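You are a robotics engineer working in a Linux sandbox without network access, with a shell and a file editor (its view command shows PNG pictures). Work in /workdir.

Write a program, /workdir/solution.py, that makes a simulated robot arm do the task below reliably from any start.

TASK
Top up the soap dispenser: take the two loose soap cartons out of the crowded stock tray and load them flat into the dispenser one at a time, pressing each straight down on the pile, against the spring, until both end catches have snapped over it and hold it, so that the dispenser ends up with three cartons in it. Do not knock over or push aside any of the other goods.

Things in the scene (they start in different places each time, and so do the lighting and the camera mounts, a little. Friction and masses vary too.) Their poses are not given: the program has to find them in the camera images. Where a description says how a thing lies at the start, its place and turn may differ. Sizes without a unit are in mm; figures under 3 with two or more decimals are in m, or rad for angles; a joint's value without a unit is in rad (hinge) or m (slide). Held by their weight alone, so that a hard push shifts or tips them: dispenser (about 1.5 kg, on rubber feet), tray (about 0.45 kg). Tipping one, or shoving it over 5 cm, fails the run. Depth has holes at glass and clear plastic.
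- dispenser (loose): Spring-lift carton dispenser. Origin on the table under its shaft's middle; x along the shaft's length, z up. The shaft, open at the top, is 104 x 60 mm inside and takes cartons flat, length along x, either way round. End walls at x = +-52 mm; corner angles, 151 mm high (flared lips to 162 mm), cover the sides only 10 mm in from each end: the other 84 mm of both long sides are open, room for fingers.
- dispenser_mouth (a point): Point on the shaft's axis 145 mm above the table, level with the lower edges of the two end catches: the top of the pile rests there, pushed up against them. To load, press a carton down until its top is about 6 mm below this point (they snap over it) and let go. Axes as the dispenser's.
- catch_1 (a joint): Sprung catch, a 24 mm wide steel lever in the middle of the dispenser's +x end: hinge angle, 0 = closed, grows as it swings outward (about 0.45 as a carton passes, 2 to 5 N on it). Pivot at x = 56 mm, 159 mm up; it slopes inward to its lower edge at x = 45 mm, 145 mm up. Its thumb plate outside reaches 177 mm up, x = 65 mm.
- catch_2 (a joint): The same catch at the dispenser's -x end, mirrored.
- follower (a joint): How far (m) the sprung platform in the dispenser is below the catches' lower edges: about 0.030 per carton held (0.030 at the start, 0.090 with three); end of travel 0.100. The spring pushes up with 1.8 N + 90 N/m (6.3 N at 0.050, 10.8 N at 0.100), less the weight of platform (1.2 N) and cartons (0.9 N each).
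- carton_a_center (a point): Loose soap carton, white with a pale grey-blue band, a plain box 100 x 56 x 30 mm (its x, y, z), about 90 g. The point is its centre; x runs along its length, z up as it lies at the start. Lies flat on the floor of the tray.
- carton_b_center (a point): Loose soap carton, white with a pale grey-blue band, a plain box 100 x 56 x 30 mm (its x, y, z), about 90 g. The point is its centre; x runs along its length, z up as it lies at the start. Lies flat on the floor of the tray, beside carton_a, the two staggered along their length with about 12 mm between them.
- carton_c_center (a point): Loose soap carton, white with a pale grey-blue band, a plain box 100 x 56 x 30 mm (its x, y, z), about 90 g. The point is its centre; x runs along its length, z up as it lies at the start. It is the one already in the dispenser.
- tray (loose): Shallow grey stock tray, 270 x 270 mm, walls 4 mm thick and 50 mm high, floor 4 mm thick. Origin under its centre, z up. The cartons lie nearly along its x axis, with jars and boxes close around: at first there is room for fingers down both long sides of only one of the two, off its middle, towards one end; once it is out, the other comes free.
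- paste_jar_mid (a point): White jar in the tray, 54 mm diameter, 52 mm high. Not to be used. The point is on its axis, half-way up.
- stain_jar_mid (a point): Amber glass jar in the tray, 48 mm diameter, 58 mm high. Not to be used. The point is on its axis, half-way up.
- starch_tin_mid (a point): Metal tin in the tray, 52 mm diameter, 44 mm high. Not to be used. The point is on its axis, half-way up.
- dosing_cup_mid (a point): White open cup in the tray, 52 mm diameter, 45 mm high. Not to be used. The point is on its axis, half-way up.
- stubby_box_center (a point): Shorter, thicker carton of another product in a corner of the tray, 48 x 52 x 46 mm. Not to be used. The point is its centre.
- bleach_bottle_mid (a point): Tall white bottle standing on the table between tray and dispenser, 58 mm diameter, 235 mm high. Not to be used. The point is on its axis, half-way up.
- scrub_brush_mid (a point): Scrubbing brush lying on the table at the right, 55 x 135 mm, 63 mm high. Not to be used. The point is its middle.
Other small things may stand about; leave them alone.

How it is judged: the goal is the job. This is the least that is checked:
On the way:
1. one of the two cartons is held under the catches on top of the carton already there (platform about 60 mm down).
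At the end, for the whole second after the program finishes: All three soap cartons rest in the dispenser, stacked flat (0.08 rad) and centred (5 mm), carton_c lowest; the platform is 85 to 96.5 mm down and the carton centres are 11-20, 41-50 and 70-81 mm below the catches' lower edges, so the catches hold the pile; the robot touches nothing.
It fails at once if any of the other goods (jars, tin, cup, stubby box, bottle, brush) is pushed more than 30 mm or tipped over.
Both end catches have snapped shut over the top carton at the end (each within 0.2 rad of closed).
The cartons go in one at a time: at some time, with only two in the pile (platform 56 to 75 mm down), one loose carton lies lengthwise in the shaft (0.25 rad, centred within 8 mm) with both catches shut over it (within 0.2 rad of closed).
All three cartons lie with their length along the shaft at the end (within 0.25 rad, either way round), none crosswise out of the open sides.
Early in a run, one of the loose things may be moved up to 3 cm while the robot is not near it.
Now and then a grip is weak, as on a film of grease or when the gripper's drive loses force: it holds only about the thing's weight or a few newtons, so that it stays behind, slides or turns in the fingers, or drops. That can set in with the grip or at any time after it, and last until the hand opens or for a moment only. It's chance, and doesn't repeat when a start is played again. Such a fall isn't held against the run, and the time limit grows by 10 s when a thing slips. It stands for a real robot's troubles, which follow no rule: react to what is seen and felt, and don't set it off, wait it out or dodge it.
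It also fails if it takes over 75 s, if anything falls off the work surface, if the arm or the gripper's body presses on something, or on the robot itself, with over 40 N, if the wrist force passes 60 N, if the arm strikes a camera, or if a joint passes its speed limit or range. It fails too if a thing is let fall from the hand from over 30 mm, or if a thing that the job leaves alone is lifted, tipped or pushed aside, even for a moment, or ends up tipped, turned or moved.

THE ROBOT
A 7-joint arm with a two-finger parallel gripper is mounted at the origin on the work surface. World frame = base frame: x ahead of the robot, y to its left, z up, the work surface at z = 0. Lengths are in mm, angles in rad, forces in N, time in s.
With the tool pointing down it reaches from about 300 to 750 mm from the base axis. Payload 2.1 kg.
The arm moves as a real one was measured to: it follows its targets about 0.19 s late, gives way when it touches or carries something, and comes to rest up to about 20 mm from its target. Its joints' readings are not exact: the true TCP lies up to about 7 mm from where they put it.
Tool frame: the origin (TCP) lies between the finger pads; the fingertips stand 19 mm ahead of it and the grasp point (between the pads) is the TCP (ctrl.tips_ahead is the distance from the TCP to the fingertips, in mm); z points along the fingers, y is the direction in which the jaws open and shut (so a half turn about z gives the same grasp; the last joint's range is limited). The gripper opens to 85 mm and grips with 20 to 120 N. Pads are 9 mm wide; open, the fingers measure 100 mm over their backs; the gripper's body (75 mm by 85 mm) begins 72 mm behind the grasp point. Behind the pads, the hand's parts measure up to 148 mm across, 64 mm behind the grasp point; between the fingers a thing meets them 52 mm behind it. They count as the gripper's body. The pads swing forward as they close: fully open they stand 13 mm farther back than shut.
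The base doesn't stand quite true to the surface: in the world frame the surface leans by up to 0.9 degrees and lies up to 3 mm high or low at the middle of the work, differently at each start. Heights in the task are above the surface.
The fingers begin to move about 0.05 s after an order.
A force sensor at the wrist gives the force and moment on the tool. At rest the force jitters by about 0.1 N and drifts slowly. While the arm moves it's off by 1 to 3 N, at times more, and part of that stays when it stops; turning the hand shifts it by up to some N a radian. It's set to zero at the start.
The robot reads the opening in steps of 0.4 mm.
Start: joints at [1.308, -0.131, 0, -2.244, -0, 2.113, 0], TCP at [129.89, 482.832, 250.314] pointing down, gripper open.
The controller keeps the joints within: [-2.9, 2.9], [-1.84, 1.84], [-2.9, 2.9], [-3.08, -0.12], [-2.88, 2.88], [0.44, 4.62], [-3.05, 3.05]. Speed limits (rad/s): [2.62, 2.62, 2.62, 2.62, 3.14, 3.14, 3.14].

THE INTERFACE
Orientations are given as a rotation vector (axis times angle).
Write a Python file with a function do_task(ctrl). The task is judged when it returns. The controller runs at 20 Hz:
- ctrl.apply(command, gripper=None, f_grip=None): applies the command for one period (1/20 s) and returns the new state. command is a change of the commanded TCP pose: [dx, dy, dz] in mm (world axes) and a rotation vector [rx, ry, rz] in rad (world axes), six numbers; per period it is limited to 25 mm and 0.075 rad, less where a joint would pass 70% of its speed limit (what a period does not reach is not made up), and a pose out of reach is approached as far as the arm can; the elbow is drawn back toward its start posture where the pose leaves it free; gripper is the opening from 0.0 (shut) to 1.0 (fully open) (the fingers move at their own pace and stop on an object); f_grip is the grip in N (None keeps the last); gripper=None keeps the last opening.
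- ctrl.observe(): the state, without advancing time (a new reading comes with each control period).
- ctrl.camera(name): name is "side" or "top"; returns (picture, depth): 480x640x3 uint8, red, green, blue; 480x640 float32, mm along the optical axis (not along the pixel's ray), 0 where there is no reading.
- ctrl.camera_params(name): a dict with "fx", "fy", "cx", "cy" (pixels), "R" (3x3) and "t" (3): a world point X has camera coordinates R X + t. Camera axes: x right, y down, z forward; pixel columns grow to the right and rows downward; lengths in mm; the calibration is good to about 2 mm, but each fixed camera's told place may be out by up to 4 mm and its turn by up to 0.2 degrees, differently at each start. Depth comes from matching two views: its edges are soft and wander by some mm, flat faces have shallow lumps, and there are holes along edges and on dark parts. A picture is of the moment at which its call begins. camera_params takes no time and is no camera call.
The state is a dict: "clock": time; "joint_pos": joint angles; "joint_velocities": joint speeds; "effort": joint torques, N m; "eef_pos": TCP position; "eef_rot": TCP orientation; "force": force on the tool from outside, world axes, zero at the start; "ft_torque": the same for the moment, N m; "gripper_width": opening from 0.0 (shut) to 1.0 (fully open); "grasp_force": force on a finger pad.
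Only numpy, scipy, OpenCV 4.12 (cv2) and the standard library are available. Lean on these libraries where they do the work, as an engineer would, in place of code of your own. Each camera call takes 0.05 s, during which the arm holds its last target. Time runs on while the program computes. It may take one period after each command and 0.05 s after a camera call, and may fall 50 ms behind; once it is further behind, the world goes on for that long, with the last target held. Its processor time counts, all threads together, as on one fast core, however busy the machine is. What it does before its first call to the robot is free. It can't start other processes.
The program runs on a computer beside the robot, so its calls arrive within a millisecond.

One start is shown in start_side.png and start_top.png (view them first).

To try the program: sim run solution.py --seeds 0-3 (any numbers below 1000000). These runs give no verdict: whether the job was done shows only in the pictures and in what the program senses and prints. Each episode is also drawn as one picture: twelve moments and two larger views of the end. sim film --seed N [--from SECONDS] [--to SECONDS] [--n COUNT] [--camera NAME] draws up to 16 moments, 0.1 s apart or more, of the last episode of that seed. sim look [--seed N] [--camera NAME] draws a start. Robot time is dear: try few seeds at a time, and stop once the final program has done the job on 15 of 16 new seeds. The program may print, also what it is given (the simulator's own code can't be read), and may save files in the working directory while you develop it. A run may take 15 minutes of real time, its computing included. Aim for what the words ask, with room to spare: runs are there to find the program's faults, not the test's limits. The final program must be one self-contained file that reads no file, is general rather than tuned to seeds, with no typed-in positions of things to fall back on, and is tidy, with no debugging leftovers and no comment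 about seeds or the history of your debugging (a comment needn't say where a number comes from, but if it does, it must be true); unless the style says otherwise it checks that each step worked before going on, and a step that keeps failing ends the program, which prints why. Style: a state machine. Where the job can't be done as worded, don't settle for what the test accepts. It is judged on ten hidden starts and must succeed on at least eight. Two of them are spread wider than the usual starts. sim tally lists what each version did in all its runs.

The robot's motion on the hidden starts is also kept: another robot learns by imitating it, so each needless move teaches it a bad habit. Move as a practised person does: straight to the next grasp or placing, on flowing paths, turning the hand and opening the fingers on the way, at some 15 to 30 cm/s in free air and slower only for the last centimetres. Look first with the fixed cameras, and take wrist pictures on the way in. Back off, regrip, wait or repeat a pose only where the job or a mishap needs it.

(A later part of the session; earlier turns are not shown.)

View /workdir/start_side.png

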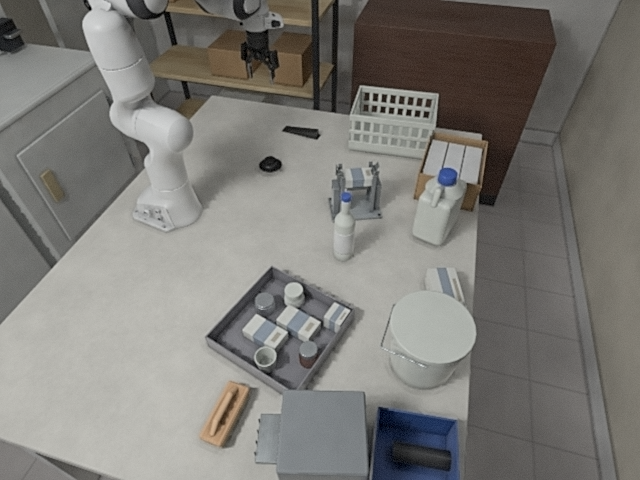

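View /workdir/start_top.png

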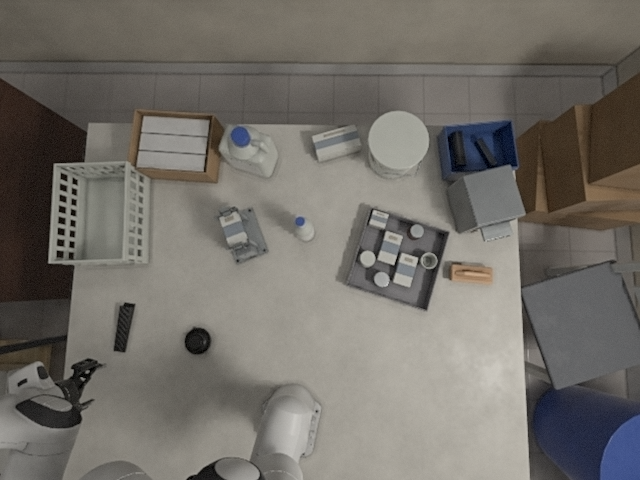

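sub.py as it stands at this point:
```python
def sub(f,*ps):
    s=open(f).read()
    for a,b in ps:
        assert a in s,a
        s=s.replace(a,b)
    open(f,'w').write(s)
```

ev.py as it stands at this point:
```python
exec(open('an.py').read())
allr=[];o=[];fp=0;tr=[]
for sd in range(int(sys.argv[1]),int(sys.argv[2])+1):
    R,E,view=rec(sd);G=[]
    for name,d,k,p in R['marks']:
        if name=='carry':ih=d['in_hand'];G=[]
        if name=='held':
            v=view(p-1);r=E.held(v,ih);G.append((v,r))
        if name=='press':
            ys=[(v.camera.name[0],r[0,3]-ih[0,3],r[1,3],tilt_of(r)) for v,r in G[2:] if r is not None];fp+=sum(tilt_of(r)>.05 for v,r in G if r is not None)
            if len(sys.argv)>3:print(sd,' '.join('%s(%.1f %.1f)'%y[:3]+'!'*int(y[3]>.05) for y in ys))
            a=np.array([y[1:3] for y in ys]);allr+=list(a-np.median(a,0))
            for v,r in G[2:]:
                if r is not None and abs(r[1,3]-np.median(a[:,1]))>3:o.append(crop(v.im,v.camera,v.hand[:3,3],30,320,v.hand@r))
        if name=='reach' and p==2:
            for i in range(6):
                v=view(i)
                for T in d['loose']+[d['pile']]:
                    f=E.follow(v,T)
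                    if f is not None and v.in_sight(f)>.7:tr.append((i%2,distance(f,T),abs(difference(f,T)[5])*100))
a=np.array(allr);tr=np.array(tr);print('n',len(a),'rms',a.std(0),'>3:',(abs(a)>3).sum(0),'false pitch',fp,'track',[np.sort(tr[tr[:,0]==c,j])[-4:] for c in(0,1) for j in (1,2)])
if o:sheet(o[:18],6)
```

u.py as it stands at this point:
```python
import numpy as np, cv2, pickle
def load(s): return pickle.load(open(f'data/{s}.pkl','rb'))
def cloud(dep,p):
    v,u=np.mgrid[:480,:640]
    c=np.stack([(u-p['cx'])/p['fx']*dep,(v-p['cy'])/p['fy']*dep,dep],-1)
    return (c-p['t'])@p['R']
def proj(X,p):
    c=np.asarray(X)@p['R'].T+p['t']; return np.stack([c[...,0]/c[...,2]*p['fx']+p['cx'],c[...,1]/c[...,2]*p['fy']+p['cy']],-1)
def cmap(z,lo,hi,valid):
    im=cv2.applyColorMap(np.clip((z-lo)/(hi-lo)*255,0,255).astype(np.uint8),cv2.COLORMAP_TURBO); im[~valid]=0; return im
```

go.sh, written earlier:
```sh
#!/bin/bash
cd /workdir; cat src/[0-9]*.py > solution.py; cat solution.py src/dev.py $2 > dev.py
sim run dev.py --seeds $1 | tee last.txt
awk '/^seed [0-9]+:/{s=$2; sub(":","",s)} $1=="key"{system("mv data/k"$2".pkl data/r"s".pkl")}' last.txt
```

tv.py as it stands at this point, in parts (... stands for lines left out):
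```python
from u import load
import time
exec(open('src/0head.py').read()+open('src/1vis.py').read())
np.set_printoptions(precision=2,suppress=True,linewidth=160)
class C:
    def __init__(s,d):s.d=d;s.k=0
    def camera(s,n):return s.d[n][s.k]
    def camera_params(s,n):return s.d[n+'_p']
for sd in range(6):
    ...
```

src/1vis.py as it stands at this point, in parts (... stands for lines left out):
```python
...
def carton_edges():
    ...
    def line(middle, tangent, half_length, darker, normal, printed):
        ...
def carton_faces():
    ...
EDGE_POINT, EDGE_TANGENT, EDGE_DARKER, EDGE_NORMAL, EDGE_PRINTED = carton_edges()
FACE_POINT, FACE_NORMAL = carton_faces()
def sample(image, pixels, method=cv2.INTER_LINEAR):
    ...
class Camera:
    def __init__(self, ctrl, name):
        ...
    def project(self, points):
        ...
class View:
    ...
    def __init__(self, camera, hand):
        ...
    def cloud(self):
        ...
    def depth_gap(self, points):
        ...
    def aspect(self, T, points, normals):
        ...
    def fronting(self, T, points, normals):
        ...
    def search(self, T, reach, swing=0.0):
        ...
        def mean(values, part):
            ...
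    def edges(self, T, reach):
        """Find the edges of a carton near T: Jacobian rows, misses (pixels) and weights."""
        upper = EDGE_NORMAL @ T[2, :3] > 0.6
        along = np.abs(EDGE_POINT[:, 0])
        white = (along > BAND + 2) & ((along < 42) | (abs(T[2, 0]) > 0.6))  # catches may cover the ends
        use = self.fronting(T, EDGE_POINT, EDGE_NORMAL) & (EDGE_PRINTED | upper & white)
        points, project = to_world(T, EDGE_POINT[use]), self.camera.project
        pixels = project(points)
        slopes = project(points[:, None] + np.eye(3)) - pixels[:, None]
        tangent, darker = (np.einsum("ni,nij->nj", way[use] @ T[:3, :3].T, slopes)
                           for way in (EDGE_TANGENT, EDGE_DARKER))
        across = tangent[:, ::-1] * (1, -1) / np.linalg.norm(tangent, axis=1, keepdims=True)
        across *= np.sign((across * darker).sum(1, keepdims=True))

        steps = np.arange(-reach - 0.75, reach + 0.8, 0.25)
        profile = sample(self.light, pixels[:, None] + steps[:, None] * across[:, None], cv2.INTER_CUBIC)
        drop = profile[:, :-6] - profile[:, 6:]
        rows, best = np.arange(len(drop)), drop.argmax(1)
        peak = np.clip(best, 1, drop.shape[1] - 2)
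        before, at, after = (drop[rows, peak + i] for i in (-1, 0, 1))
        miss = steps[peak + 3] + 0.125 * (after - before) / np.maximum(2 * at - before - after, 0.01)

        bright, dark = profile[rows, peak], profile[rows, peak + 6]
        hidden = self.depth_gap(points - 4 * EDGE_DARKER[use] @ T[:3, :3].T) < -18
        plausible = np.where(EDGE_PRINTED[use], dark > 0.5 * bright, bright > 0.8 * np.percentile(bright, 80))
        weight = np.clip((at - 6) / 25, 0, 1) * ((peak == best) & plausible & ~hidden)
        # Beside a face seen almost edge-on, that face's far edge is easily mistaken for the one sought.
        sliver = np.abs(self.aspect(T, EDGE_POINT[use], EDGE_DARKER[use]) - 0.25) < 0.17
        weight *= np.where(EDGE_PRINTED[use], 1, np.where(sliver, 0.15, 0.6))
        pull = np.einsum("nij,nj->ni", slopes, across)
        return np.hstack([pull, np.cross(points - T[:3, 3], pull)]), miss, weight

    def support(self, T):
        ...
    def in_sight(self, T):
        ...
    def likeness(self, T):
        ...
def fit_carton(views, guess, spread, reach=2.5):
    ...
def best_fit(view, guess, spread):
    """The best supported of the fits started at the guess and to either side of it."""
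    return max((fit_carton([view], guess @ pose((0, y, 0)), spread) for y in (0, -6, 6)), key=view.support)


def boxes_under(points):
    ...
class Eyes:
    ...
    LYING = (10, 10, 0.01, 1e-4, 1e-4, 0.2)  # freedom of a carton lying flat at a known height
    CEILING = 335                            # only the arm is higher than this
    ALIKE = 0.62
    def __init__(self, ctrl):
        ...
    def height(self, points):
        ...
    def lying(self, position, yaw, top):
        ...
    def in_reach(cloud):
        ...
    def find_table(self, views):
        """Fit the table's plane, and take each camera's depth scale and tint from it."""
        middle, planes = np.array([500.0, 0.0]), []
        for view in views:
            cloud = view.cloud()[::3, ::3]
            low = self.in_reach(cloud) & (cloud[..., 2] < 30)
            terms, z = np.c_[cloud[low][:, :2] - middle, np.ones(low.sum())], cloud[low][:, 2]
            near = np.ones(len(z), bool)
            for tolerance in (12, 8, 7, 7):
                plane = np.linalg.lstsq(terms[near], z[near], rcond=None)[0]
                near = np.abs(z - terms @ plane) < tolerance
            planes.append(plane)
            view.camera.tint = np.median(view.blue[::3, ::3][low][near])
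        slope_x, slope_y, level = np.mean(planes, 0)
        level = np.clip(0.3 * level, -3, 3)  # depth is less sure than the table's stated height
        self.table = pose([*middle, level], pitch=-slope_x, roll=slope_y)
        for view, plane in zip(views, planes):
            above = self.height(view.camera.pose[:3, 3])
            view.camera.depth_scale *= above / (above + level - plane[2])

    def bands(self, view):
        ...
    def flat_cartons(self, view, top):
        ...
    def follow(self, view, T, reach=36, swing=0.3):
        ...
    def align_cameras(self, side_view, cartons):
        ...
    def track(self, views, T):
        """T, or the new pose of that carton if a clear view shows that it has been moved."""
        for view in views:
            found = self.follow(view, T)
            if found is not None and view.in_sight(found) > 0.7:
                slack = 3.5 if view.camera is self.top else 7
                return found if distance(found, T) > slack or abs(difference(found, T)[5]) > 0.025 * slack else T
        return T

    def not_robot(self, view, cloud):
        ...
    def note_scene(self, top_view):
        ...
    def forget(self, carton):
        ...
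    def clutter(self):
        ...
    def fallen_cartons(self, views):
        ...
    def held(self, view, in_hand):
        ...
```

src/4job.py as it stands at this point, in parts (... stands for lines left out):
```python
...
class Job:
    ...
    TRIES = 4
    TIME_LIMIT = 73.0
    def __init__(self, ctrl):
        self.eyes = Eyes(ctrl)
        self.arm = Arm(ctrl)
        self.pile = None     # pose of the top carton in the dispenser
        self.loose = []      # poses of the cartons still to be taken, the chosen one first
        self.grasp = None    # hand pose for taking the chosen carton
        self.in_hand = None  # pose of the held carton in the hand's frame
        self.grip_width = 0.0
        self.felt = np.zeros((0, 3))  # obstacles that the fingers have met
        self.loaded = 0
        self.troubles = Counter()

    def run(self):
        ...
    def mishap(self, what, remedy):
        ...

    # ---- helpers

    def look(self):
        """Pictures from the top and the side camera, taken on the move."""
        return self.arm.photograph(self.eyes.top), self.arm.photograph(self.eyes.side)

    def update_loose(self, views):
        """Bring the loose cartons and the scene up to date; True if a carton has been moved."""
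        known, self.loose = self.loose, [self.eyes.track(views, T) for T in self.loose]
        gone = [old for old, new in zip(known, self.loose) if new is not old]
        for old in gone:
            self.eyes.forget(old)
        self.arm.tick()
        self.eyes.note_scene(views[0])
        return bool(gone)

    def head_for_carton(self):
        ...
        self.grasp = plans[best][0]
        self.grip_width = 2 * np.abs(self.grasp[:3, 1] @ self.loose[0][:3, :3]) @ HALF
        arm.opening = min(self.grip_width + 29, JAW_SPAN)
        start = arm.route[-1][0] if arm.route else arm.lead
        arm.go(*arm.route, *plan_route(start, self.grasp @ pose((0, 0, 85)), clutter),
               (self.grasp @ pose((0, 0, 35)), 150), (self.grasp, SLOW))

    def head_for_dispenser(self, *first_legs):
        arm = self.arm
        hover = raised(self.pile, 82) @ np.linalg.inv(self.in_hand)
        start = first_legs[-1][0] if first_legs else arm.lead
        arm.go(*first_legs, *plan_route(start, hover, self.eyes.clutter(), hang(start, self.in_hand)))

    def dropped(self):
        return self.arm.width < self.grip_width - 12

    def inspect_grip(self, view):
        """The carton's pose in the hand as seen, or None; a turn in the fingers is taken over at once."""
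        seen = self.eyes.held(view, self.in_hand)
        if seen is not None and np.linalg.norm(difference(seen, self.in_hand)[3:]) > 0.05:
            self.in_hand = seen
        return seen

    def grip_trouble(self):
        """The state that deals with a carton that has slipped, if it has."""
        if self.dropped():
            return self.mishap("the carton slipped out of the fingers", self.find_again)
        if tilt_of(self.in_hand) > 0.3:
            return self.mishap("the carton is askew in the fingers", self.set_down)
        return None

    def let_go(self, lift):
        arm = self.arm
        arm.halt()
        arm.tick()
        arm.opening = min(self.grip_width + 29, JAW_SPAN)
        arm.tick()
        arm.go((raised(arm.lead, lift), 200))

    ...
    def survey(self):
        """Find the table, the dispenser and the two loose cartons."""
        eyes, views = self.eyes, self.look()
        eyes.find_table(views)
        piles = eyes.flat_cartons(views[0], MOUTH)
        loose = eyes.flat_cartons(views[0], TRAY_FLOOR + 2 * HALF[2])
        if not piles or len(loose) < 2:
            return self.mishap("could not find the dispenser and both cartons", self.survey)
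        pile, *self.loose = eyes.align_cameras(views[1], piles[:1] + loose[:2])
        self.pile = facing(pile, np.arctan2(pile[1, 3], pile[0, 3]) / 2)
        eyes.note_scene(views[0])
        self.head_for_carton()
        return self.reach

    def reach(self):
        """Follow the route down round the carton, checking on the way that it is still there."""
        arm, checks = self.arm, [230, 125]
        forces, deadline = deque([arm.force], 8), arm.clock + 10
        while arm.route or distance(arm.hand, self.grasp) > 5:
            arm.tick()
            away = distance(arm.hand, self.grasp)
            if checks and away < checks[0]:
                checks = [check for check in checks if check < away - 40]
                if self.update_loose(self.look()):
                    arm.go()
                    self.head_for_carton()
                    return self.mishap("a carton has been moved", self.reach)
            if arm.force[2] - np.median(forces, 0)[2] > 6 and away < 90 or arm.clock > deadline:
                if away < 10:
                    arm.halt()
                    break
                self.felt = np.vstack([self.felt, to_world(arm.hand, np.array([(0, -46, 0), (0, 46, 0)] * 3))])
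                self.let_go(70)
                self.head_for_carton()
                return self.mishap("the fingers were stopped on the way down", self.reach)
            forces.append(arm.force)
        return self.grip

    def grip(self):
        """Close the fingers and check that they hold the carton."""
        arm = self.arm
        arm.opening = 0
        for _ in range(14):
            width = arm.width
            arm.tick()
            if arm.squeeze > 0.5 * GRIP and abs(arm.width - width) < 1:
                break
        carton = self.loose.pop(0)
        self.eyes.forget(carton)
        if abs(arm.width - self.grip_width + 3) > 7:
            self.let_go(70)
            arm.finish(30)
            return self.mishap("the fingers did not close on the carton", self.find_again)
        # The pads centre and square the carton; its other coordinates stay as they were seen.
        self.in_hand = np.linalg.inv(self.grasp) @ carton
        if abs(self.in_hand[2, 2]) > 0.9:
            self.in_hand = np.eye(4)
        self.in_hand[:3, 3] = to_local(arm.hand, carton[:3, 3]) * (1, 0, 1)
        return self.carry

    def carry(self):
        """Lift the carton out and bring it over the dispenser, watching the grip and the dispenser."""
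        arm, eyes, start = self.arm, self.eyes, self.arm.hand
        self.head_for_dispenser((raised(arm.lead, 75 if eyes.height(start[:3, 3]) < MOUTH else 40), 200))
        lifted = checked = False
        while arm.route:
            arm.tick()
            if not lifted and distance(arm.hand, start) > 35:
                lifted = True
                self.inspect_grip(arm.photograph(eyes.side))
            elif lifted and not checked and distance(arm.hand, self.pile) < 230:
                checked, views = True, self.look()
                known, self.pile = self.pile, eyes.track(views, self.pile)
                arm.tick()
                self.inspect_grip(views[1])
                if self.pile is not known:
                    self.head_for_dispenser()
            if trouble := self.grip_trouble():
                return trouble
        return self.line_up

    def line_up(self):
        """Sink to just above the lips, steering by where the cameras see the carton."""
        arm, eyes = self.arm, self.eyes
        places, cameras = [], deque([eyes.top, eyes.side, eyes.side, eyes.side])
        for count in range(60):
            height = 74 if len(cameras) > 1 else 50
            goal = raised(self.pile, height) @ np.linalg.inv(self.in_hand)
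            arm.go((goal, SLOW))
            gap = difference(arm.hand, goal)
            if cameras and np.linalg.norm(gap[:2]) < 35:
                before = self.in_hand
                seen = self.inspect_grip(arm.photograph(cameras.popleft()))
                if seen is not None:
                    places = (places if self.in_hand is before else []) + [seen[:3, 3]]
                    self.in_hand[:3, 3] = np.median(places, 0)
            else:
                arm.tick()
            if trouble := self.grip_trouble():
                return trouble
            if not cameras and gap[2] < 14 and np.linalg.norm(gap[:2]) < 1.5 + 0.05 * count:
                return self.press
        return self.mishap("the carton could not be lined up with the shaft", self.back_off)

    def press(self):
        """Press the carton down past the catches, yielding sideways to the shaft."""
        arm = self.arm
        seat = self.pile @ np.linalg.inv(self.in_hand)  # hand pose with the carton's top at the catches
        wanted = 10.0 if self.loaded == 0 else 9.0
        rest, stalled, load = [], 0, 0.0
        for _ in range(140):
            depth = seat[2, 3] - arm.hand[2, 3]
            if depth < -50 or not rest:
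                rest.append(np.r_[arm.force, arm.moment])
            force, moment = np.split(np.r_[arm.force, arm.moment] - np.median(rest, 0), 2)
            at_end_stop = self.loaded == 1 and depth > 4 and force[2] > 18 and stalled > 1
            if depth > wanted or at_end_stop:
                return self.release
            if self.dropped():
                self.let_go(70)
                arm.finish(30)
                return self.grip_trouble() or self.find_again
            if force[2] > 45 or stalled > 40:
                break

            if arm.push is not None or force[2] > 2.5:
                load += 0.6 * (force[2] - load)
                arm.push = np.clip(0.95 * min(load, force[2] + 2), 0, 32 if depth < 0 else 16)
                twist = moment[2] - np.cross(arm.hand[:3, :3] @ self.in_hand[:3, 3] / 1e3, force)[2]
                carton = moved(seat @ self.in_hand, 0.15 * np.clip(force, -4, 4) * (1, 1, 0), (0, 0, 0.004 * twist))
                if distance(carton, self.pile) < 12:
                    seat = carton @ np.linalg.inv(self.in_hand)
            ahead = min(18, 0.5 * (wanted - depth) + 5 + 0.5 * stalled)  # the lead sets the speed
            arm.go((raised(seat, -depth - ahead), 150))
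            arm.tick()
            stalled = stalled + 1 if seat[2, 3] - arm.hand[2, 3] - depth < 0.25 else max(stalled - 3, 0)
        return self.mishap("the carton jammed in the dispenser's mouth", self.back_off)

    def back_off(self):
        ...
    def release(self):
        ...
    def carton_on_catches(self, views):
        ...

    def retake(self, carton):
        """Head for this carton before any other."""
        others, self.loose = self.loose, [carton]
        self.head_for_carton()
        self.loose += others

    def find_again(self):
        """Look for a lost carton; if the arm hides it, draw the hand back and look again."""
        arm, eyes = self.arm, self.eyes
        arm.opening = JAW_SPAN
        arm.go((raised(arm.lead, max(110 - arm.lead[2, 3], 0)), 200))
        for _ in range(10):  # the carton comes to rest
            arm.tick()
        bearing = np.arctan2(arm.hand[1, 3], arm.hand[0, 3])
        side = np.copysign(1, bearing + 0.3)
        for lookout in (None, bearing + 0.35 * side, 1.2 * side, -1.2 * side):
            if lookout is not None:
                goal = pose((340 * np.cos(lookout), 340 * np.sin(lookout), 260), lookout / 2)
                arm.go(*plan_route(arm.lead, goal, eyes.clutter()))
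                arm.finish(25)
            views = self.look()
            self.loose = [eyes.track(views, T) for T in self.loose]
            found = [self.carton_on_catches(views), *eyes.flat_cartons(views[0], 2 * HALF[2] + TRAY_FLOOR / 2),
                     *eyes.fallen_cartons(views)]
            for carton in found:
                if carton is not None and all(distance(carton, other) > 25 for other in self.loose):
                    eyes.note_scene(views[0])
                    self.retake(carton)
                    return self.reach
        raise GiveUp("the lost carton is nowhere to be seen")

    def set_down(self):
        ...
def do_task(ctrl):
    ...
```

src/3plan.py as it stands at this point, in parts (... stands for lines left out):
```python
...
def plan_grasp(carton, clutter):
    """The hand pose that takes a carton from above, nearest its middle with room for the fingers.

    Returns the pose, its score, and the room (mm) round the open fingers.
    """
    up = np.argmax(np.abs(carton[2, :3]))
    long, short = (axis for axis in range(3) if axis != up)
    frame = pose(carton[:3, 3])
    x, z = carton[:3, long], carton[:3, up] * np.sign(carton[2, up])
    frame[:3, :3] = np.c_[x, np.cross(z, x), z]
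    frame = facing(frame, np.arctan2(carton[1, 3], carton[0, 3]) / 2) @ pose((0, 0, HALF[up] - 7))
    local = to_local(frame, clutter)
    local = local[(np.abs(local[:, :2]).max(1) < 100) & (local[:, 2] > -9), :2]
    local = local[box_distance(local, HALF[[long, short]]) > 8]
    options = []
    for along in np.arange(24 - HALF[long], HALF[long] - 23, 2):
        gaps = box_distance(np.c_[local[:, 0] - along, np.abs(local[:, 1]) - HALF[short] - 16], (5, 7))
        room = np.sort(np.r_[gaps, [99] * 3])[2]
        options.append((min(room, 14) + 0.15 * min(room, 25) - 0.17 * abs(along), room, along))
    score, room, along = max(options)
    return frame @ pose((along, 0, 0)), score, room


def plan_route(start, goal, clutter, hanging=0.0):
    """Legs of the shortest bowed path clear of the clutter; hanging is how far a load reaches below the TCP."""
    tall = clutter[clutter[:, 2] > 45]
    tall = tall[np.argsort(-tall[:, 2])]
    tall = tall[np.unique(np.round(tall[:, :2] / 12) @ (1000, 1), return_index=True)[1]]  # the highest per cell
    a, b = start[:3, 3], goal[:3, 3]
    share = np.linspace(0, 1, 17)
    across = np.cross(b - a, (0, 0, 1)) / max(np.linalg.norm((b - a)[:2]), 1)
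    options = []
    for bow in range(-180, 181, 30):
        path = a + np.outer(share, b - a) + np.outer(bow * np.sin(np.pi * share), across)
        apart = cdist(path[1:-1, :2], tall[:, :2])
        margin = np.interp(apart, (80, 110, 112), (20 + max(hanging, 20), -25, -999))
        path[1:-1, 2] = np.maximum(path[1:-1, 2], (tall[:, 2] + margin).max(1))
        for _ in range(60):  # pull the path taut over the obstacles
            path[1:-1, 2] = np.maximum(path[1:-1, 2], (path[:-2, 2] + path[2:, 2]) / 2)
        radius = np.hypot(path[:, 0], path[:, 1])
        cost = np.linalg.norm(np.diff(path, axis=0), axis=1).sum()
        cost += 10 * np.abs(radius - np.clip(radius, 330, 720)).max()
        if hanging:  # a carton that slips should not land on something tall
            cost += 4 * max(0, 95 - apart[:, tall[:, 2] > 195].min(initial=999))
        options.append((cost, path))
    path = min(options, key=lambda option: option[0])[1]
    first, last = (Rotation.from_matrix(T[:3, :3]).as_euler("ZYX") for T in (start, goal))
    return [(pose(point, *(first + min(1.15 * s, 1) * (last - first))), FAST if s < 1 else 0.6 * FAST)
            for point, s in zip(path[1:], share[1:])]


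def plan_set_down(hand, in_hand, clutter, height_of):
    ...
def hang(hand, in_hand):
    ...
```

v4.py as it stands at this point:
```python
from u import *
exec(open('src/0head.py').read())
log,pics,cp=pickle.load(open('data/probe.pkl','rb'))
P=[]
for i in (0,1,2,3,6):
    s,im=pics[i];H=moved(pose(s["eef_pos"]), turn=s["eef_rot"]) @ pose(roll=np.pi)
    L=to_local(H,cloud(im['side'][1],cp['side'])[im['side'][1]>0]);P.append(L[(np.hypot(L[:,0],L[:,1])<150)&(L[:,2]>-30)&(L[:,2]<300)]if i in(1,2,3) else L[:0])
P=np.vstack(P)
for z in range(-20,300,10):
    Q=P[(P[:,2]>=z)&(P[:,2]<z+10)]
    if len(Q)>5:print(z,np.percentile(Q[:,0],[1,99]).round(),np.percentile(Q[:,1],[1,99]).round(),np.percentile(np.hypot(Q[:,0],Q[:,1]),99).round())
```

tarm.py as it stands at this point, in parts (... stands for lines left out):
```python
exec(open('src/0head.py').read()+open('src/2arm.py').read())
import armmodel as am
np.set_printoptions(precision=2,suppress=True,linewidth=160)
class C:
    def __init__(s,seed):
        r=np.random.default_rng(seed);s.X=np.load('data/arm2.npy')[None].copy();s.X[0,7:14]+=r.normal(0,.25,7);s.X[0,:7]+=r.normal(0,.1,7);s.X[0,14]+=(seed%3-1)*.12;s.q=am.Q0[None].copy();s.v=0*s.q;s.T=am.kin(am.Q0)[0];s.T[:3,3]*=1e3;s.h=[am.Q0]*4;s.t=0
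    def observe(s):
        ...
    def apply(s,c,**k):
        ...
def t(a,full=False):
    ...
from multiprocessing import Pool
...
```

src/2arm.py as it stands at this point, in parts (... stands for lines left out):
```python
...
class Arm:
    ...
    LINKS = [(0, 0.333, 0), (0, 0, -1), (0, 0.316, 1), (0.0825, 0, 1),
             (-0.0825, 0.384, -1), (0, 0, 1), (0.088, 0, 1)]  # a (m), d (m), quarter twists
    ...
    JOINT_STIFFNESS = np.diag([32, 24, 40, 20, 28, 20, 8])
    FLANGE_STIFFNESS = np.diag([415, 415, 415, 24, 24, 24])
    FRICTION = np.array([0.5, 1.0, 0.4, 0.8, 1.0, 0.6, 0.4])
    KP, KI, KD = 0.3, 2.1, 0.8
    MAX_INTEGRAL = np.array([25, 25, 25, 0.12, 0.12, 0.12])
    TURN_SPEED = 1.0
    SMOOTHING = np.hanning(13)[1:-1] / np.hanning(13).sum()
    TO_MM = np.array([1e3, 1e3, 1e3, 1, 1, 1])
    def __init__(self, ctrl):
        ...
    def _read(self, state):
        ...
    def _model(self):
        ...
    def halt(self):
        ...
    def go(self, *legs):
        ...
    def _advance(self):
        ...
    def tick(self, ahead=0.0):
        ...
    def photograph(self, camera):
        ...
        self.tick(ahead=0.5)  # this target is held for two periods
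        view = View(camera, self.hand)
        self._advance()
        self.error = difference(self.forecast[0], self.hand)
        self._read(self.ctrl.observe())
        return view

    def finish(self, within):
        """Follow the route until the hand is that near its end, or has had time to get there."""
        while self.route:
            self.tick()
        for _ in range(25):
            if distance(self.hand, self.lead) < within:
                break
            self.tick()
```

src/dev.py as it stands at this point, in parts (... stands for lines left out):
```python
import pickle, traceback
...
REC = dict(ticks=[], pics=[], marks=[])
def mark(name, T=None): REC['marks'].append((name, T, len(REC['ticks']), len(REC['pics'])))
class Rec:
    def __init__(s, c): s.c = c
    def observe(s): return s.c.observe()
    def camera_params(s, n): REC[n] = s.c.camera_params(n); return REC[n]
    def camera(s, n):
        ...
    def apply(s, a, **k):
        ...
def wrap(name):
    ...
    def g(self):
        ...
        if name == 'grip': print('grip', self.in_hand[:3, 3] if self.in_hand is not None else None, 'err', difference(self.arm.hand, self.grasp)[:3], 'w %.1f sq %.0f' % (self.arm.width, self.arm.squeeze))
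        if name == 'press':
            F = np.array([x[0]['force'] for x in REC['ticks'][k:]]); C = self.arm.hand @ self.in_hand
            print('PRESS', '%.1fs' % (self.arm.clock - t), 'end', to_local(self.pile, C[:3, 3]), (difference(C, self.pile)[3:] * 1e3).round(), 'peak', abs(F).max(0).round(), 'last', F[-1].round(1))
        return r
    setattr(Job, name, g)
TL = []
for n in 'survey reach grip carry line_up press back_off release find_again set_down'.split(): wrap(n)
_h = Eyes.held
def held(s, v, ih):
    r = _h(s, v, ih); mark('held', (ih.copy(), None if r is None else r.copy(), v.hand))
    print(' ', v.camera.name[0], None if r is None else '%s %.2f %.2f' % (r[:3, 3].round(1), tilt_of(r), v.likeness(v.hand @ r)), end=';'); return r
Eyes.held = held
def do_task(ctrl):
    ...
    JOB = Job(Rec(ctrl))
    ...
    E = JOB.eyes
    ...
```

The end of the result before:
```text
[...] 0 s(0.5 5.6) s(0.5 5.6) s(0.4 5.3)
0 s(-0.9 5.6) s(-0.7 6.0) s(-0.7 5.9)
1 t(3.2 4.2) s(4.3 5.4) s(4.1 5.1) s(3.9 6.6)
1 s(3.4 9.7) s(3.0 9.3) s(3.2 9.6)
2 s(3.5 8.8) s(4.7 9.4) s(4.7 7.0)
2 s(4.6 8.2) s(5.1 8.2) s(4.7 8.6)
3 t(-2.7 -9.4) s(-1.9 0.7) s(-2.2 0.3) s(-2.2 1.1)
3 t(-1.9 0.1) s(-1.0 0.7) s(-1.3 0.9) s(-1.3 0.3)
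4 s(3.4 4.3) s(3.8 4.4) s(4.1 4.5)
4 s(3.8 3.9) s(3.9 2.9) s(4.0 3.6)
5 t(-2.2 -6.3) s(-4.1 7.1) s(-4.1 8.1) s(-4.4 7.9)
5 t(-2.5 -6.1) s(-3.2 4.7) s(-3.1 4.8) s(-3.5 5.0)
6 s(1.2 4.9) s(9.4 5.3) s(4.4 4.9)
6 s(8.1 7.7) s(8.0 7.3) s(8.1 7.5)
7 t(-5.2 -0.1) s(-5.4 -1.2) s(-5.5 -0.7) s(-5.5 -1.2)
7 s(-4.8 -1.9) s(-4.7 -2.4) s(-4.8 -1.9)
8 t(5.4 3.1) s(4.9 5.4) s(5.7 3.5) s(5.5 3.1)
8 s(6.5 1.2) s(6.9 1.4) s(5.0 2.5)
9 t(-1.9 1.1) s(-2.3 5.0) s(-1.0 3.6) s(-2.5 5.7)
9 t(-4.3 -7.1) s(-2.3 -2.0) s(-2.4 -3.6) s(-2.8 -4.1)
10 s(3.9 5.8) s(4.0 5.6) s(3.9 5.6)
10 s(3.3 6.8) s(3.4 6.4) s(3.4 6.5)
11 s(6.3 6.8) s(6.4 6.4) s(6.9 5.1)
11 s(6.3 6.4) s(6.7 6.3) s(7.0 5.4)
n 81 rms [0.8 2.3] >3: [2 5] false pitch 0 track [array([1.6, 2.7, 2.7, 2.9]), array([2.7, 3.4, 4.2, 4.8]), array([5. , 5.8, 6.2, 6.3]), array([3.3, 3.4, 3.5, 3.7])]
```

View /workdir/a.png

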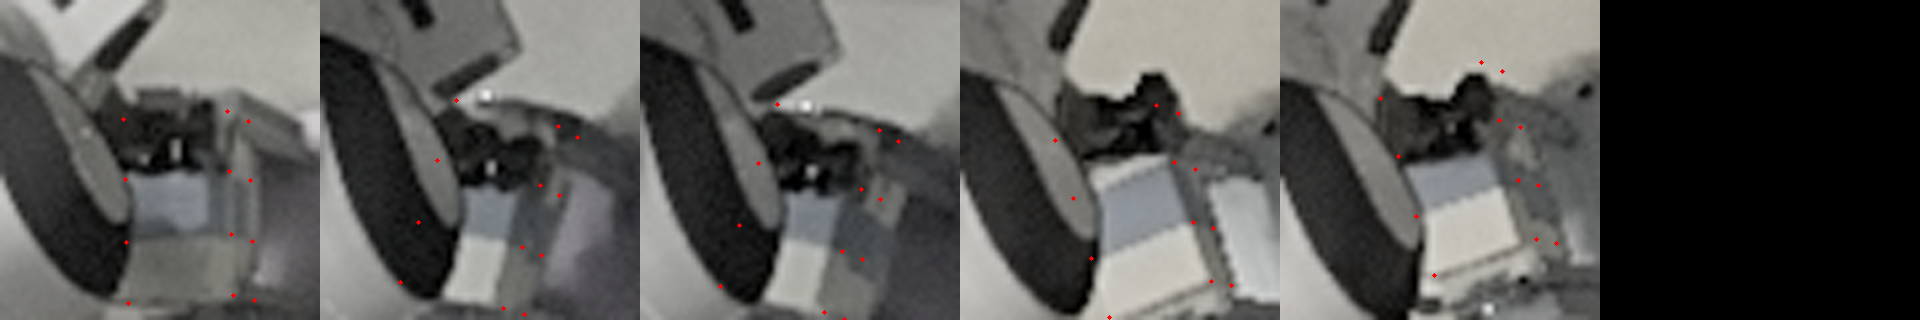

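```bash
cd /workdir; python3 - <<'E'
from sub import sub
sub('src/1vis.py',("- 0.25) < 0.17","- 0.2) < 0.13"),("sliver, 0.15, 0.6","sliver, 0.25, 0.7"),
('''started at the guess and to either side of it."""
    return max((fit_carton([view], guess @ pose((0, y, 0)), spread) for y in (0, -6, 6)), key=view.support)
''','''started at the guess and around it."""
    starts = ((0, 0, 0), (0, -6, 0), (0, 6, 0), (-6, 0, 0), (6, 0, 0))
    return max((fit_carton([view], guess @ pose(start), spread) for start in starts),
               key=lambda T: view.support(T) * view.likeness(T))


def triangulate(sightings, hand, height):
    """A held carton's place in the hand, from where each camera saw it at an assumed height."""
    weights, total = np.diag([0.001, 0.001, 0.2]), np.array([0, 0, 0.2 * height])
    places = {camera: np.median(seen, 0) for camera, seen in sightings.items()}
    most_seen = max(sightings, key=lambda camera: len(sightings[camera]))
    for camera, place in places.items():
        if np.linalg.norm(place - places[most_seen]) < 9:
            ray = to_local(hand, camera.pose[:3, 3]) - place
            across = np.eye(3) - np.outer(ray, ray) / (ray @ ray)
            weights, total = weights + across, total + across @ place
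    return np.linalg.solve(weights, total)
'''),("slack = 3.5 if view.camera is self.top else 7","slack = 4 if view.camera is self.top else 8"),("0.025 * slack","0.02 * slack"),
('''        for view in views:
            found = self.follow(view, T)
''','''        for view in views:
            found = self.follow(view, T) if view.in_sight(T) > 0.15 else None
'''),("HALF) < 8\n","HALF) < 11\n"))
s=open('src/4job.py').read()
def between(a,b,new):
    global s
    i=s.index(a);j=s.index(b,i);s=s[:i]+new+s[j:]
s=s.replace("        self.felt = np.zeros((0, 3))  # obstacles that the fingers have met\n","        self.aim = np.zeros(3)  # correction of the grasp, learnt from sight and touch\n")
between("    def update_loose","    def head_for_dispenser",'''    def track(self, views, carton):
        self.arm.tick()  # one search per period keeps the arm moving
        return self.eyes.track(views, carton)

    def update_loose(self, views):
        """Bring the loose cartons and the scene up to date."""
        for i, known in enumerate(self.loose):
            self.loose[i] = self.track(views, known)
            if self.loose[i] is not known:
                self.eyes.forget(known)
        self.arm.tick()
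        self.eyes.note_scene(views[0])

    def choose_grasp(self, among):
        """Of the first so many loose cartons, put the one with the most finger room first; returns its grasp."""
        clutter, plans = self.eyes.clutter(), []
        for carton in self.loose[:among]:
            others = [to_world(other, EDGE_POINT) for other in self.loose if other is not carton]
            plans.append(plan_grasp(carton, np.vstack([clutter, *others])))
        best = np.argmax([score for _, score in plans])
        self.loose.insert(0, self.loose.pop(best))
        return moved(plans[best][0], self.aim)

    def head_for_carton(self, grasp):
        """Extend the route down to the grasp, and open the fingers for it."""
        arm, self.grasp = self.arm, grasp
        self.grip_width = 2 * np.abs(grasp[:3, 1] @ self.loose[0][:3, :3]) @ HALF
        arm.opening = min(self.grip_width + 29, JAW_SPAN)
        start = arm.route[-1][0] if arm.route else arm.lead
        above = to_local(grasp, start[:3, 3])
        hover = grasp @ pose((0, 0, np.clip(above[2], 55, 85) if np.hypot(*above[:2]) < 50 else 85))
        arm.go(*arm.route, *plan_route(start, hover, self.eyes.clutter()),
               (grasp @ pose((0, 0, 35)), 150), (grasp, SLOW))

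''')
between("    def inspect_grip","    def grip_trouble",'''    def inspect_grip(self, view):
        """Update where the carton lies in the hand; True if the view showed it."""
        seen = self.eyes.held(view, self.in_hand)
        if seen is not None:
            self.in_hand = seen
        return seen is not None

''')
s=s.replace("        eyes.note_scene(views[0])\n        self.head_for_carton()","        eyes.note_scene(views[0])\n        self.head_for_carton(self.choose_grasp(2))")
between("    def reach","    def grip(self",'''    def reach(self):
        """Follow the route down round the carton, checking on the way that nothing has been moved."""
        arm, checks = self.arm, [260, 150]
        forces, deadline = deque([arm.force[2]], 8), arm.clock + 10
        while arm.route or distance(arm.hand, self.grasp) > 5:
            arm.tick()
            away = distance(arm.hand, self.grasp)
            if checks and 110 < away < checks[0]:
                checks = [check for check in checks if check < away - 60]
                known = self.loose[0]
                self.update_loose(self.look())
                arm.tick()
                if self.loose[0] is not known or distance(self.choose_grasp(1), self.grasp) > 9:
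                    if arm.lead[2, 3] > self.pile[2, 3] + 80 or distance(arm.lead, self.pile) > 120:
                        arm.go()
                    self.head_for_carton(self.choose_grasp(2))
            if away < 90 and arm.force[2] - np.median(forces) > 6 or arm.clock > deadline:
                return self.grip if away < 9 else self.mishap("the fingers were stopped on the way down", self.sidestep)
            forces.append(arm.force[2])
        return self.grip

    def sidestep(self):
        """Rise off what a finger has landed on, and try again shifted toward that finger."""
        arm = self.arm
        across = arm.hand[:3, 1]
        tips_moment = arm.moment + np.cross(arm.hand[:3, 2] * SENSOR_TO_TIPS / 1e3, arm.force)
        self.aim = self.aim + 6 * np.sign(tips_moment @ arm.hand[:3, 0]) * across
        self.let_go(60)
        arm.finish(20)
        self.update_loose(self.look())
        self.head_for_carton(self.choose_grasp(2))
        return self.reach

''')
s=s.replace('''        arm = self.arm
        arm.opening = 0
''','''        arm = self.arm
        arm.go()
        arm.opening = 0
''')
between("    def carry","    def press",'''    def carry(self):
        """Lift the carton out and bring it over the dispenser, watching the grip and the dispenser."""
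        arm, eyes, start = self.arm, self.eyes, self.arm.hand
        self.head_for_dispenser((raised(arm.lead, 75 if eyes.height(start[:3, 3]) < MOUTH else 40), 200))
        lifted = checked = False
        while arm.route:
            arm.tick()
            if arm.squeeze < 0.3 * GRIP and distance(arm.hand, start) < 8:
                return self.mishap("the grip went weak", self.regrip)
            if not lifted and distance(arm.hand, start) > 35:
                lifted = True
                if self.inspect_grip(arm.photograph(eyes.side)):  # off centre only as far as eye and hand disagree
                    self.aim = -0.7 * np.clip(self.in_hand[1, 3], -8, 8) * start[:3, 1]
            elif lifted and not checked and distance(arm.hand, self.pile) < 240:
                checked, views = True, self.look()
                self.inspect_grip(views[1])
                known, self.pile = self.pile, self.track(views, self.pile)
                arm.tick()
                eyes.note_scene(views[0])
                if self.pile is not known:
                    self.head_for_dispenser()
            if trouble := self.grip_trouble():
                return trouble
        return self.line_up

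    def regrip(self):
        """Leave the carton where it lay and close the fingers on it afresh."""
        arm = self.arm
        arm.halt()
        arm.go((self.grasp, SLOW))
        arm.wait(6)
        arm.finish(4)
        self.loose.insert(0, arm.hand @ self.in_hand)
        arm.opening = self.grip_width + 20
        arm.wait(6)
        return self.grip

    def line_up(self):
        """Sink to just above the lips, steering by where the cameras see the carton."""
        arm, eyes = self.arm, self.eyes
        cameras = deque([eyes.top, eyes.side, eyes.side, eyes.side])
        sightings, estimate = {}, self.in_hand.copy()
        for count in range(60):
            goal = raised(self.pile, 74 if len(cameras) > 1 else 50) @ np.linalg.inv(estimate)
            arm.go((goal, SLOW))
            gap = difference(arm.hand, goal)
            if not cameras and gap[2] < 14 and np.linalg.norm(gap[:2]) < 1.5 + 0.05 * count:
                self.in_hand = estimate
                return self.press
            if not cameras or np.linalg.norm(gap[:2]) > 35:
                arm.tick()
            elif self.inspect_grip(arm.photograph(camera := cameras.popleft())):
                if np.linalg.norm(difference(self.in_hand, estimate)[3:]) > 0.05:
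                    sightings = {}  # the carton has turned since
                sightings.setdefault(camera, []).append(self.in_hand[:3, 3])
                estimate = self.in_hand.copy()
                estimate[:3, 3] = triangulate(sightings, arm.hand, self.in_hand[2, 3])
            if trouble := self.grip_trouble():
                return trouble
        return self.mishap("the carton could not be lined up with the shaft", self.back_off)

''')
s=s.replace("10.0 if self.loaded == 0","11.0 if self.loaded == 0").replace("depth > 4 and force[2] > 18","depth > 2 and force[2] > 16")
s=s.replace("            self.head_for_carton()\n        for _","            self.head_for_carton(self.choose_grasp(1))\n        for _")
between("        others, self.loose = self.loose, [carton]","    def find_again","        self.loose.insert(0, carton)\n        self.head_for_carton(self.choose_grasp(1))\n\n")
s=s.replace("        for _ in range(10):  # the carton comes to rest\n            arm.tick()\n","        arm.wait(10)  # the carton comes to rest\n")
s=s.replace('''        clutter, plans = self.eyes.clutter(), []
''','''        clutter, plans = self.eyes.clutter(), []
        if self.eyes.height(self.loose[0][:3, 3]) > 25:
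            among = 1  # a fallen carton that lies on other things comes first
''')
open('src/4job.py','w').write(s)
sub('src/3plan.py',("0, 0)), score, room","0, 0)), score"),("abs(along), room, along))","abs(along), along))"),("score, room, along = max","score, along = max"),('''The hand pose that takes a carton from above, nearest its middle with room for the fingers.

    Returns the pose, its score, and the room (mm) round the open fingers.
    """''','''The hand pose that takes a carton from above, near its middle and with finger room, and its score."""'''),
("    share = np.linspace","    if np.linalg.norm((b - a)[:2]) < 50:\n        return [(goal, 0.6 * FAST)]\n    share = np.linspace"),("max(np.linalg.norm((b - a)[:2]), 1)","np.linalg.norm((b - a)[:2])"))
sub('src/0head.py',("GRIP =","SENSOR_TO_TIPS = 190.0               # from the wrist's force sensor to the fingertips\nGRIP ="))
sub('src/2arm.py',("    def finish","    def wait(self, periods):\n        for _ in range(periods):\n            self.tick()\n\n    def finish"))
sub('src/dev.py',("find_again set_down","find_again set_down regrip sidestep"))
E
python3 ev.py 0 11 v | grep -e 't(' -e '^6' -e '^n'
cat > src/inject.py <<'E'

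# development only: provoke the recovery states
_apply = Rec.apply
ST = dict(n=0, on=None, done=False)
def apply(s, a, **k):
    A = JOB.arm; state = [m[0] for m in REC['marks'] if m[0] != 'held'][-1]
    mode = MODES.get(int(abs(REC['top']['t'][0]) * 1000))
    if mode and not ST['done']:
        when, width, ticks = mode
        if ST['on'] is None and JOB.grasp is not None and (state == when or state == 'carry' and not isinstance(when, str) and distance(A.hand, JOB.grasp) > when): ST['on'] = 0; print('INJECT', mode, round(A.clock, 1))
        if ST['on'] is not None:
            ST['on'] += 1
            if ST['on'] > ticks or k['gripper'] > 0.7: ST['done'] = True
            else: k = dict(gripper=width / 85, f_grip=20)
    return _apply(s, a, **k)
Rec.apply = apply
E
cat > mk.py <<'E'
import sys;from u import load
M=eval(sys.argv[1]);open('inj.py','w').write(open('src/inject.py').read()+'MODES=%r\n'%{int(abs(load(s)['top_p']['t'][0])*1000):m for s,m in M.items()})
E
python3 mk.py "{12:(150,62,4),13:(350,62,4),14:('press',55.6,99),15:(120,55.8,99),16:('line_up',62,4),17:(70,62,4)}"; ./go.sh 12-17 inj.py | grep -v -e key -e printed
```

```text
1 t(2.9 3.7) s(4.4 4.9) s(4.1 5.8) s(3.9 6.0)
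3 t(-2.7 -9.8) s(-1.9 0.9) s(-2.3 0.9) s(-2.3 1.5)
3 t(-1.9 0.5) s(-1.1 0.4) s(-1.3 1.0) s(-1.3 0.9)
5 t(-1.6 1.6) s(-4.1 7.1) s(-4.0 8.0) s(-4.2 7.7)
5 t(-2.6 1.1) s(-3.0 4.0) s(-3.0 4.5) s(-3.5 4.7)
6 s(8.6 7.2) s(9.2 5.4) s(9.6 4.9)
6 s(8.1 7.7) s(8.1 7.4) s(8.2 7.3)
7 t(-5.4 -0.4) s(-5.4 -1.2) s(-5.5 -1.1) s(-5.7 -1.1)
7 t(2.7 -1.3) s(-4.6 -1.9) s(-4.8 -2.3) s(-4.7 -2.0)
8 t(5.8 3.0) s(5.0 4.9) s(5.7 3.5) s(5.6 3.1)
9 t(-1.9 2.0) s(-2.3 5.1) s(-1.2 3.5) s(-2.4 5.7)
9 t(-4.4 2.5) s(-2.3 -1.9) s(-2.5 -3.9) s(-2.8 -4.0)
n 82 rms [0.9 1.6] >3: [1 4] false pitch 0 track [array([1.7, 2.7, 2.8, 3. ]), array([2.5, 3.4, 4.3, 4.6]), array([4.9, 5.9, 6.2, 6.2]), array([3. , 3.2, 3.2, 3.9])]
seed 12: ran (26.59 s, 0.89 s of it while the program computed)
  peaks (forces smoothed over 0.04 s; joint_speed as a share of its limit): {'wrist_N': 25.39, 'joint_speed': 0.37}
    grip [-18.46   0.    -7.27] err [ 2.52 -1.39 -0.61] w 52.2 sq 94
      s [-15.9   7.7  -7.3] 0.00 0.79;INJECT (150, 62, 4) 6.0
      s [-18.2   8.   -7.3] 0.00 0.81;6.4 s: the carton slipped out of the fingers
    grip [ -1.35   0.   -11.87] err [ 1.02 -0.13  3.89] w 51.4 sq 94
      s [  1.3   2.9 -11.9] 0.00 0.86;  s [  1.1   2.6 -11.9] 0.00 0.81;  t None;  s [ -0.5   0.6 -12. ] 0.00 0.71;  s [ -0.1  -0.5 -11.9] 0.00 0.67;  s [ -0.6   0.2 -12. ] 0.00 0.82;PRESS 2.1s end [  0.26   0.54 -11.55] [ 4. -2. -6.] peak [ 3.  2. 12.] last [0.4 0.4 5.8]
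    grip [-1.65  0.   -8.6 ] err [ 1.93 -1.3   0.64] w 52.2 sq 94
      s [ 3.   7.1 -8.6] 0.00 0.91;  s [-0.5  6.  -8.5] 0.00 0.82;  t None;  s [-3.6  3.3 -8.5] 0.00 0.75;  s [-3.3  3.1 -8.4] 0.00 0.76;  s [-3.9  3.3 -8.4] 0.00 0.83;PRESS 2.2s end [-0.23  0.84 -9.21] [ 2. -3. -1.] peak [4. 2. 9.] last [-0.4  0.7  7.1]
    Done: both cartons are under the catches.
    survey 0.0, reach 0.2, grip 4.4, carry 4.8, find_again 6.4, reach 7.1, grip 9.2, carry 9.6, line_up 10.9, press 12.0, release 14.1, reach 15.3, grip 17.5, carry 17.8, line_up 19.8, press 20.9, release 23.1
seed 13: ran (32.74 s, 0.99 s of it while the program computed)
  peaks (forces smoothed over 0.04 s; joint_speed as a share of its limit): {'wrist_N': 8.91, 'joint_speed': 0.34}
    grip [-22.86   0.    -7.96] err [ 1.73 -2.31  0.01] w 52.2 sq 94
      s [-21.4   6.7  -7.9] 0.00 0.71;INJECT (350, 62, 4) 7.9
    8.3 s: the carton slipped out of the fingers
    grip [-0.37  0.   -9.12] err [ 1.4  -0.66  1.1 ] w 51.8 sq 94
      s [ 3.   2.4 -9.1] 0.00 0.82;  s [ 2.7  3.6 -9. ] 0.00 0.83;  t None;  s [ 1.5  3.8 -9. ] 0.00 0.73;  s [ 1.3  3.8 -9.1] 0.00 0.84;  s [ 1.1  3.3 -9.1] 0.00 0.79;PRESS 2.2s end [  1.84  -0.37 -11.4 ] [-0.  0. -3.] peak [3. 1. 6.] last [0.5 0.  5.4]
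    grip [-2.6   0.   -9.23] err [ 2.19 -0.85  1.21] w 52.2 sq 94
      s [-0.3  6.7 -9.2] 0.00 0.75;  s [-3.6  7.1 -9.2] 0.00 0.86;  t None;  s [-4.1  7.5 -9.2] 0.00 0.86;  s [-4.2  7.1 -9.3] 0.00 0.91;  s [-4.3  7.3 -9.4] 0.00 0.86;PRESS 2.4s end [-0.12  0.38 -9.28] [ 0. -4.  3.] peak [1. 1. 9.] last [0.9 0.6 6.8]
    Done: both cartons are under the catches.
    survey 0.0, reach 0.2, grip 5.4, carry 5.8, find_again 8.3, reach 9.0, grip 11.8, carry 12.1, line_up 14.3, press 15.4, release 17.7, reach 18.8, grip 22.4, carry 22.8, line_up 26.1, press 27.3, release 29.7
seed 14: ran (26.45 s, 0.65 s of it while the program computed)
  peaks (forces smoothed over 0.04 s; joint_speed as a share of its limit): {'wrist_N': 45.42, 'joint_speed': 0.26}
    grip [-20.86   0.    -7.94] err [ 3.02 -0.92  0.16] w 52.2 sq 94
      s [-19.2   6.2  -7.9] 0.00 0.88;  s [-20.1   7.5  -7.9] 0.00 0.88;  t [-22.   -2.1  -7.9] 0.00 0.88;  s [-21.4   5.1  -7.9] 0.00 0.94;  s [-21.5   6.3  -7.9] 0.00 0.91;  s [-21.7   6.4  -7.8] 0.00 0.87;INJECT ('press', 55.6, 99) 8.6
    9.8 s: the carton jammed in the dispenser's mouth
    PRESS 1.2s end [ 1.17 -2.16 39.19] [  1. -10.  -2.] peak [ 7.  3. 45.] last [-6.9 -2.4 44.9]
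      t [-26.3  -4.   -3.4] 0.00 0.70;  s [-24.8  -5.8  -3.5] 0.00 0.67;  s [-24.6  -5.3  -3.6] 0.00 0.65;  s [-24.5  -7.7  -3.6] 0.00 0.63;PRESS 1.7s end [ -7.43  -9.9  -11.32] [-1.  9. -2.] peak [ 4.  5. 36.] last [ 3.3 -2.3  5.5]
    grip [-2.23  0.   -8.97] err [ 2.07 -0.61  1.  ] w 52.2 sq 94
      s [ 0.4  8.6 -9. ] 0.00 0.83;  s [-1.4  7.9 -8.9] 0.00 0.84;  t [-3.6  3.  -8.9] 0.00 0.91;  s [-2.8  8.3 -8.9] 0.00 0.84;  s [-3.1  7.7 -8.9] 0.00 0.86;  s [-3.1  7.1 -8.8] 0.00 0.86;PRESS 2.2s end [-0.48 -3.72 -8.7 ] [ 2. -5. -3.] peak [ 5.  3. 27.] last [-0.8  0.5 15.9]
    Done: both cartons are under the catches.
    survey 0.0, reach 0.2, grip 4.9, carry 5.2, line_up 7.5, press 8.6, back_off 9.8, line_up 10.5, press 11.4, release 13.1, reach 14.3, grip 17.0, carry 17.3, line_up 19.8, press 20.9, release 23.1
seed 15: ran (31.15 s, 0.75 s of it while the program computed)
  peaks (forces smoothed over 0.04 s; joint_speed as a share of its limit): {'wrist_N': 12.62, 'joint_speed': 0.24}
    grip [-21.56  -0.    -7.84] err [ 1.99  0.85 -0.12] w 52.2 sq 94
      s [-18.2   2.8  -7.9] 0.00 0.86;INJECT (120, 55.8, 99) 5.6
      s [-19.4   9.5  -7.9] 0.00 0.85;  t None;  s [-18.3   9.6  -7.9] 0.00 0.85;  s [-18.1   9.1  -7.9] 0.00 0.83;  s [-18.    8.4  -7.9] 0.00 0.88;PRESS 2.2s end [ -0.3    2.61 -11.29] [-2. -3.  1.] peak [2. 1. 8.] last [ 0.2 -0.2  7.3]
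    11.3 s: the catches did not take the carton
    grip [-0.6   0.   -8.46] err [-1.14 -2.44  0.36] w 52.2 sq 93
      t None;  s [ 0.5  5.5 -9.2] 0.00 0.92;  s [ 0.5  5.5 -9.1] 0.00 0.91;  s [ 0.2  6.  -9.1] 0.00 0.93;PRESS 2.1s end [  1.34   0.08 -11.37] [0. 2. 0.] peak [2. 2. 8.] last [ 0.3 -0.6  5.9]
    grip [-1.44  0.   -9.03] err [ 1.43 -0.29  1.06] w 52.2 sq 94
    21.5 s: the grip went weak
    grip [-2.48 -0.   -5.88] err [ 1.58  0.39 -0.25] w 52.2 sq 94
      s [ 2.7  1.3 -5.8] 0.00 0.77;  s [ 1.7  7.  -5.8] 0.00 0.79;  t None;  s [ 3.8  6.8 -5.8] 0.00 0.89;  s [ 3.8  6.6 -5.8] 0.00 0.94;  s [ 3.8  6.8 -5.8] 0.00 0.93;PRESS 2.2s end [-0.01  0.76 -9.3 ] [ 2. -2.  0.] peak [ 3.  2. 12.] last [-0.2 -1.   7.5]
    Done: both cartons are under the catches.
    survey 0.0, reach 0.2, grip 4.1, carry 4.4, line_up 6.7, press 7.9, release 10.1, reach 11.3, grip 13.2, carry 13.6, line_up 13.9, press 15.2, release 17.2, reach 18.4, grip 20.8, carry 21.1, regrip 21.5, grip 22.1, carry 22.4, line_up 24.5, press 25.7, release 27.8
seed 16: ran (29.5 s, 0.95 s of it while the program computed)
  peaks (forces smoothed over 0.04 s; joint_speed as a share of its limit): {'wrist_N': 14.1, 'joint_speed': 0.42}
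    grip [-19.7    0.    -6.74] err [ 1.92 -1.19 -1.17] w 52.5 sq 94
      s [-19.4   2.7  -6.7] 0.00 0.88;  s [-20.7   3.1  -6.7] 0.00 0.84;INJECT ('line_up', 62, 4) 6.6
      t None;7.0 s: the carton slipped out of the fingers
    10.5 s: the fingers were stopped on the way down
    grip [-1.41  0.   -8.07] err [ 0.42 -1.13  0.04] w 52.2 sq 94
      s [ 0.6  2.1 -8.1] 0.00 0.84;  s [-1.5  3.8 -8.1] 0.00 0.89;  t None;  s [-4.   3.7 -8.1] 0.00 0.78;  s [-4.2  4.6 -8.1] 0.00 0.89;  s [-4.1  4.2 -8.1] 0.00 0.82;PRESS 2.2s end [ -0.74   1.85 -12.06] [-4. -1.  1.] peak [ 4.  2. 15.] last [ 0.3 -0.1  5.7]
    23.3 s: the fingers were stopped on the way down
    25.6 s: the fingers were stopped on the way down
    27.6 s: the fingers were stopped on the way down
    Stopped with 1 of 2 cartons loaded: the fingers were stopped on the way down, 4 times.
    survey 0.0, reach 0.2, grip 4.5, carry 4.9, line_up 6.6, find_again 7.0, reach 7.7, sidestep 10.5, reach 11.6, grip 14.7, carry 15.1, line_up 17.1, press 18.3, release 20.5, reach 21.6, sidestep 23.3, reach 24.3, sidestep 25.6
seed 17: ran (45.12 s, 1.37 s of it while the program computed)
  peaks (forces smoothed over 0.04 s; joint_speed as a share of its limit): {'wrist_N': 18.51, 'joint_speed': 0.58}
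    grip [-27.75  -0.    -7.64] err [ 2.11  0.85 -0.34] w 52.5 sq 94
      s [-28.1   3.4  -7.7] 0.00 0.84;INJECT (70, 62, 4) 4.9
    5.3 s: the carton slipped out of the fingers
    7.6 s: the fingers were stopped on the way down
    grip [ 29.77   0.   -28.84] err [1.75 4.43 8.4 ] w 21.7 sq 65
    10.5 s: the carton is askew in the fingers
    grip [ -2.12   0.   -21.18] err [2.33 0.47 0.75] w 27.5 sq 86
    18.3 s: the carton is askew in the fingers
    grip [-2.39  0.   -8.22] err [ 2.   -1.24 -0.39] w 52.2 sq 94
      s [ 0.7  2.6 -8.2] 0.00 0.84;  s [ 0.6  3.7 -8.2] 0.00 0.78;  t None;  s [ 2.7  6.7 -8.3] 0.00 0.82;  s [ 2.5  6.9 -8.3] 0.00 0.82;  s [ 2.8  7.5 -8.4] 0.00 0.89;PRESS 2.3s end [ -0.06  -0.43 -12.09] [-1. -1.  2.] peak [2. 1. 8.] last [0.6 0.1 5.9]
    grip [-0.73  0.   -8.82] err [1.18 0.93 0.84] w 52.2 sq 94
      s [ 0.5  3.4 -8.8] 0.00 0.90;  s [ 1.5  5.4 -8.9] 0.00 0.71;  t None;  s [ 3.9  8.  -9. ] 0.00 0.82;  s [ 4.1  9.5 -8.9] 0.00 0.91;  s [ 4.1  8.7 -8.9] 0.00 0.87;PRESS 2.2s end [-1.16  0.26 -9.29] [-0. -5.  3.] peak [ 3.  1. 13.] last [1.1 0.3 8.4]
    Done: both cartons are under the catches.
    survey 0.0, reach 0.2, grip 3.7, carry 4.1, find_again 5.3, reach 6.0, sidestep 7.6, reach 8.8, grip 10.0, carry 10.4, set_down 10.5, find_again 14.5, reach 15.2, grip 17.9, carry 18.3, set_down 18.3, find_again 23.4, reach 25.3, grip 27.5, carry 27.9, line_up 29.2, press 30.4, release 32.7, reach 33.9, grip 36.0, carry 36.3, line_up 38.1, press 39.3, release 41.5
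seed 12 drawn, picture: /workdir/pics/film_52_12.png
seed 13 drawn, picture: /workdir/pics/film_52_13.png
seed 14 drawn, picture: /workdir/pics/film_52_14.png
seed 15 drawn, picture: /workdir/pics/film_52_15.png
seed 16 drawn, picture: /workdir/pics/film_52_16.png
seed 17 drawn, picture: /workdir/pics/film_52_17.png
6 run
```

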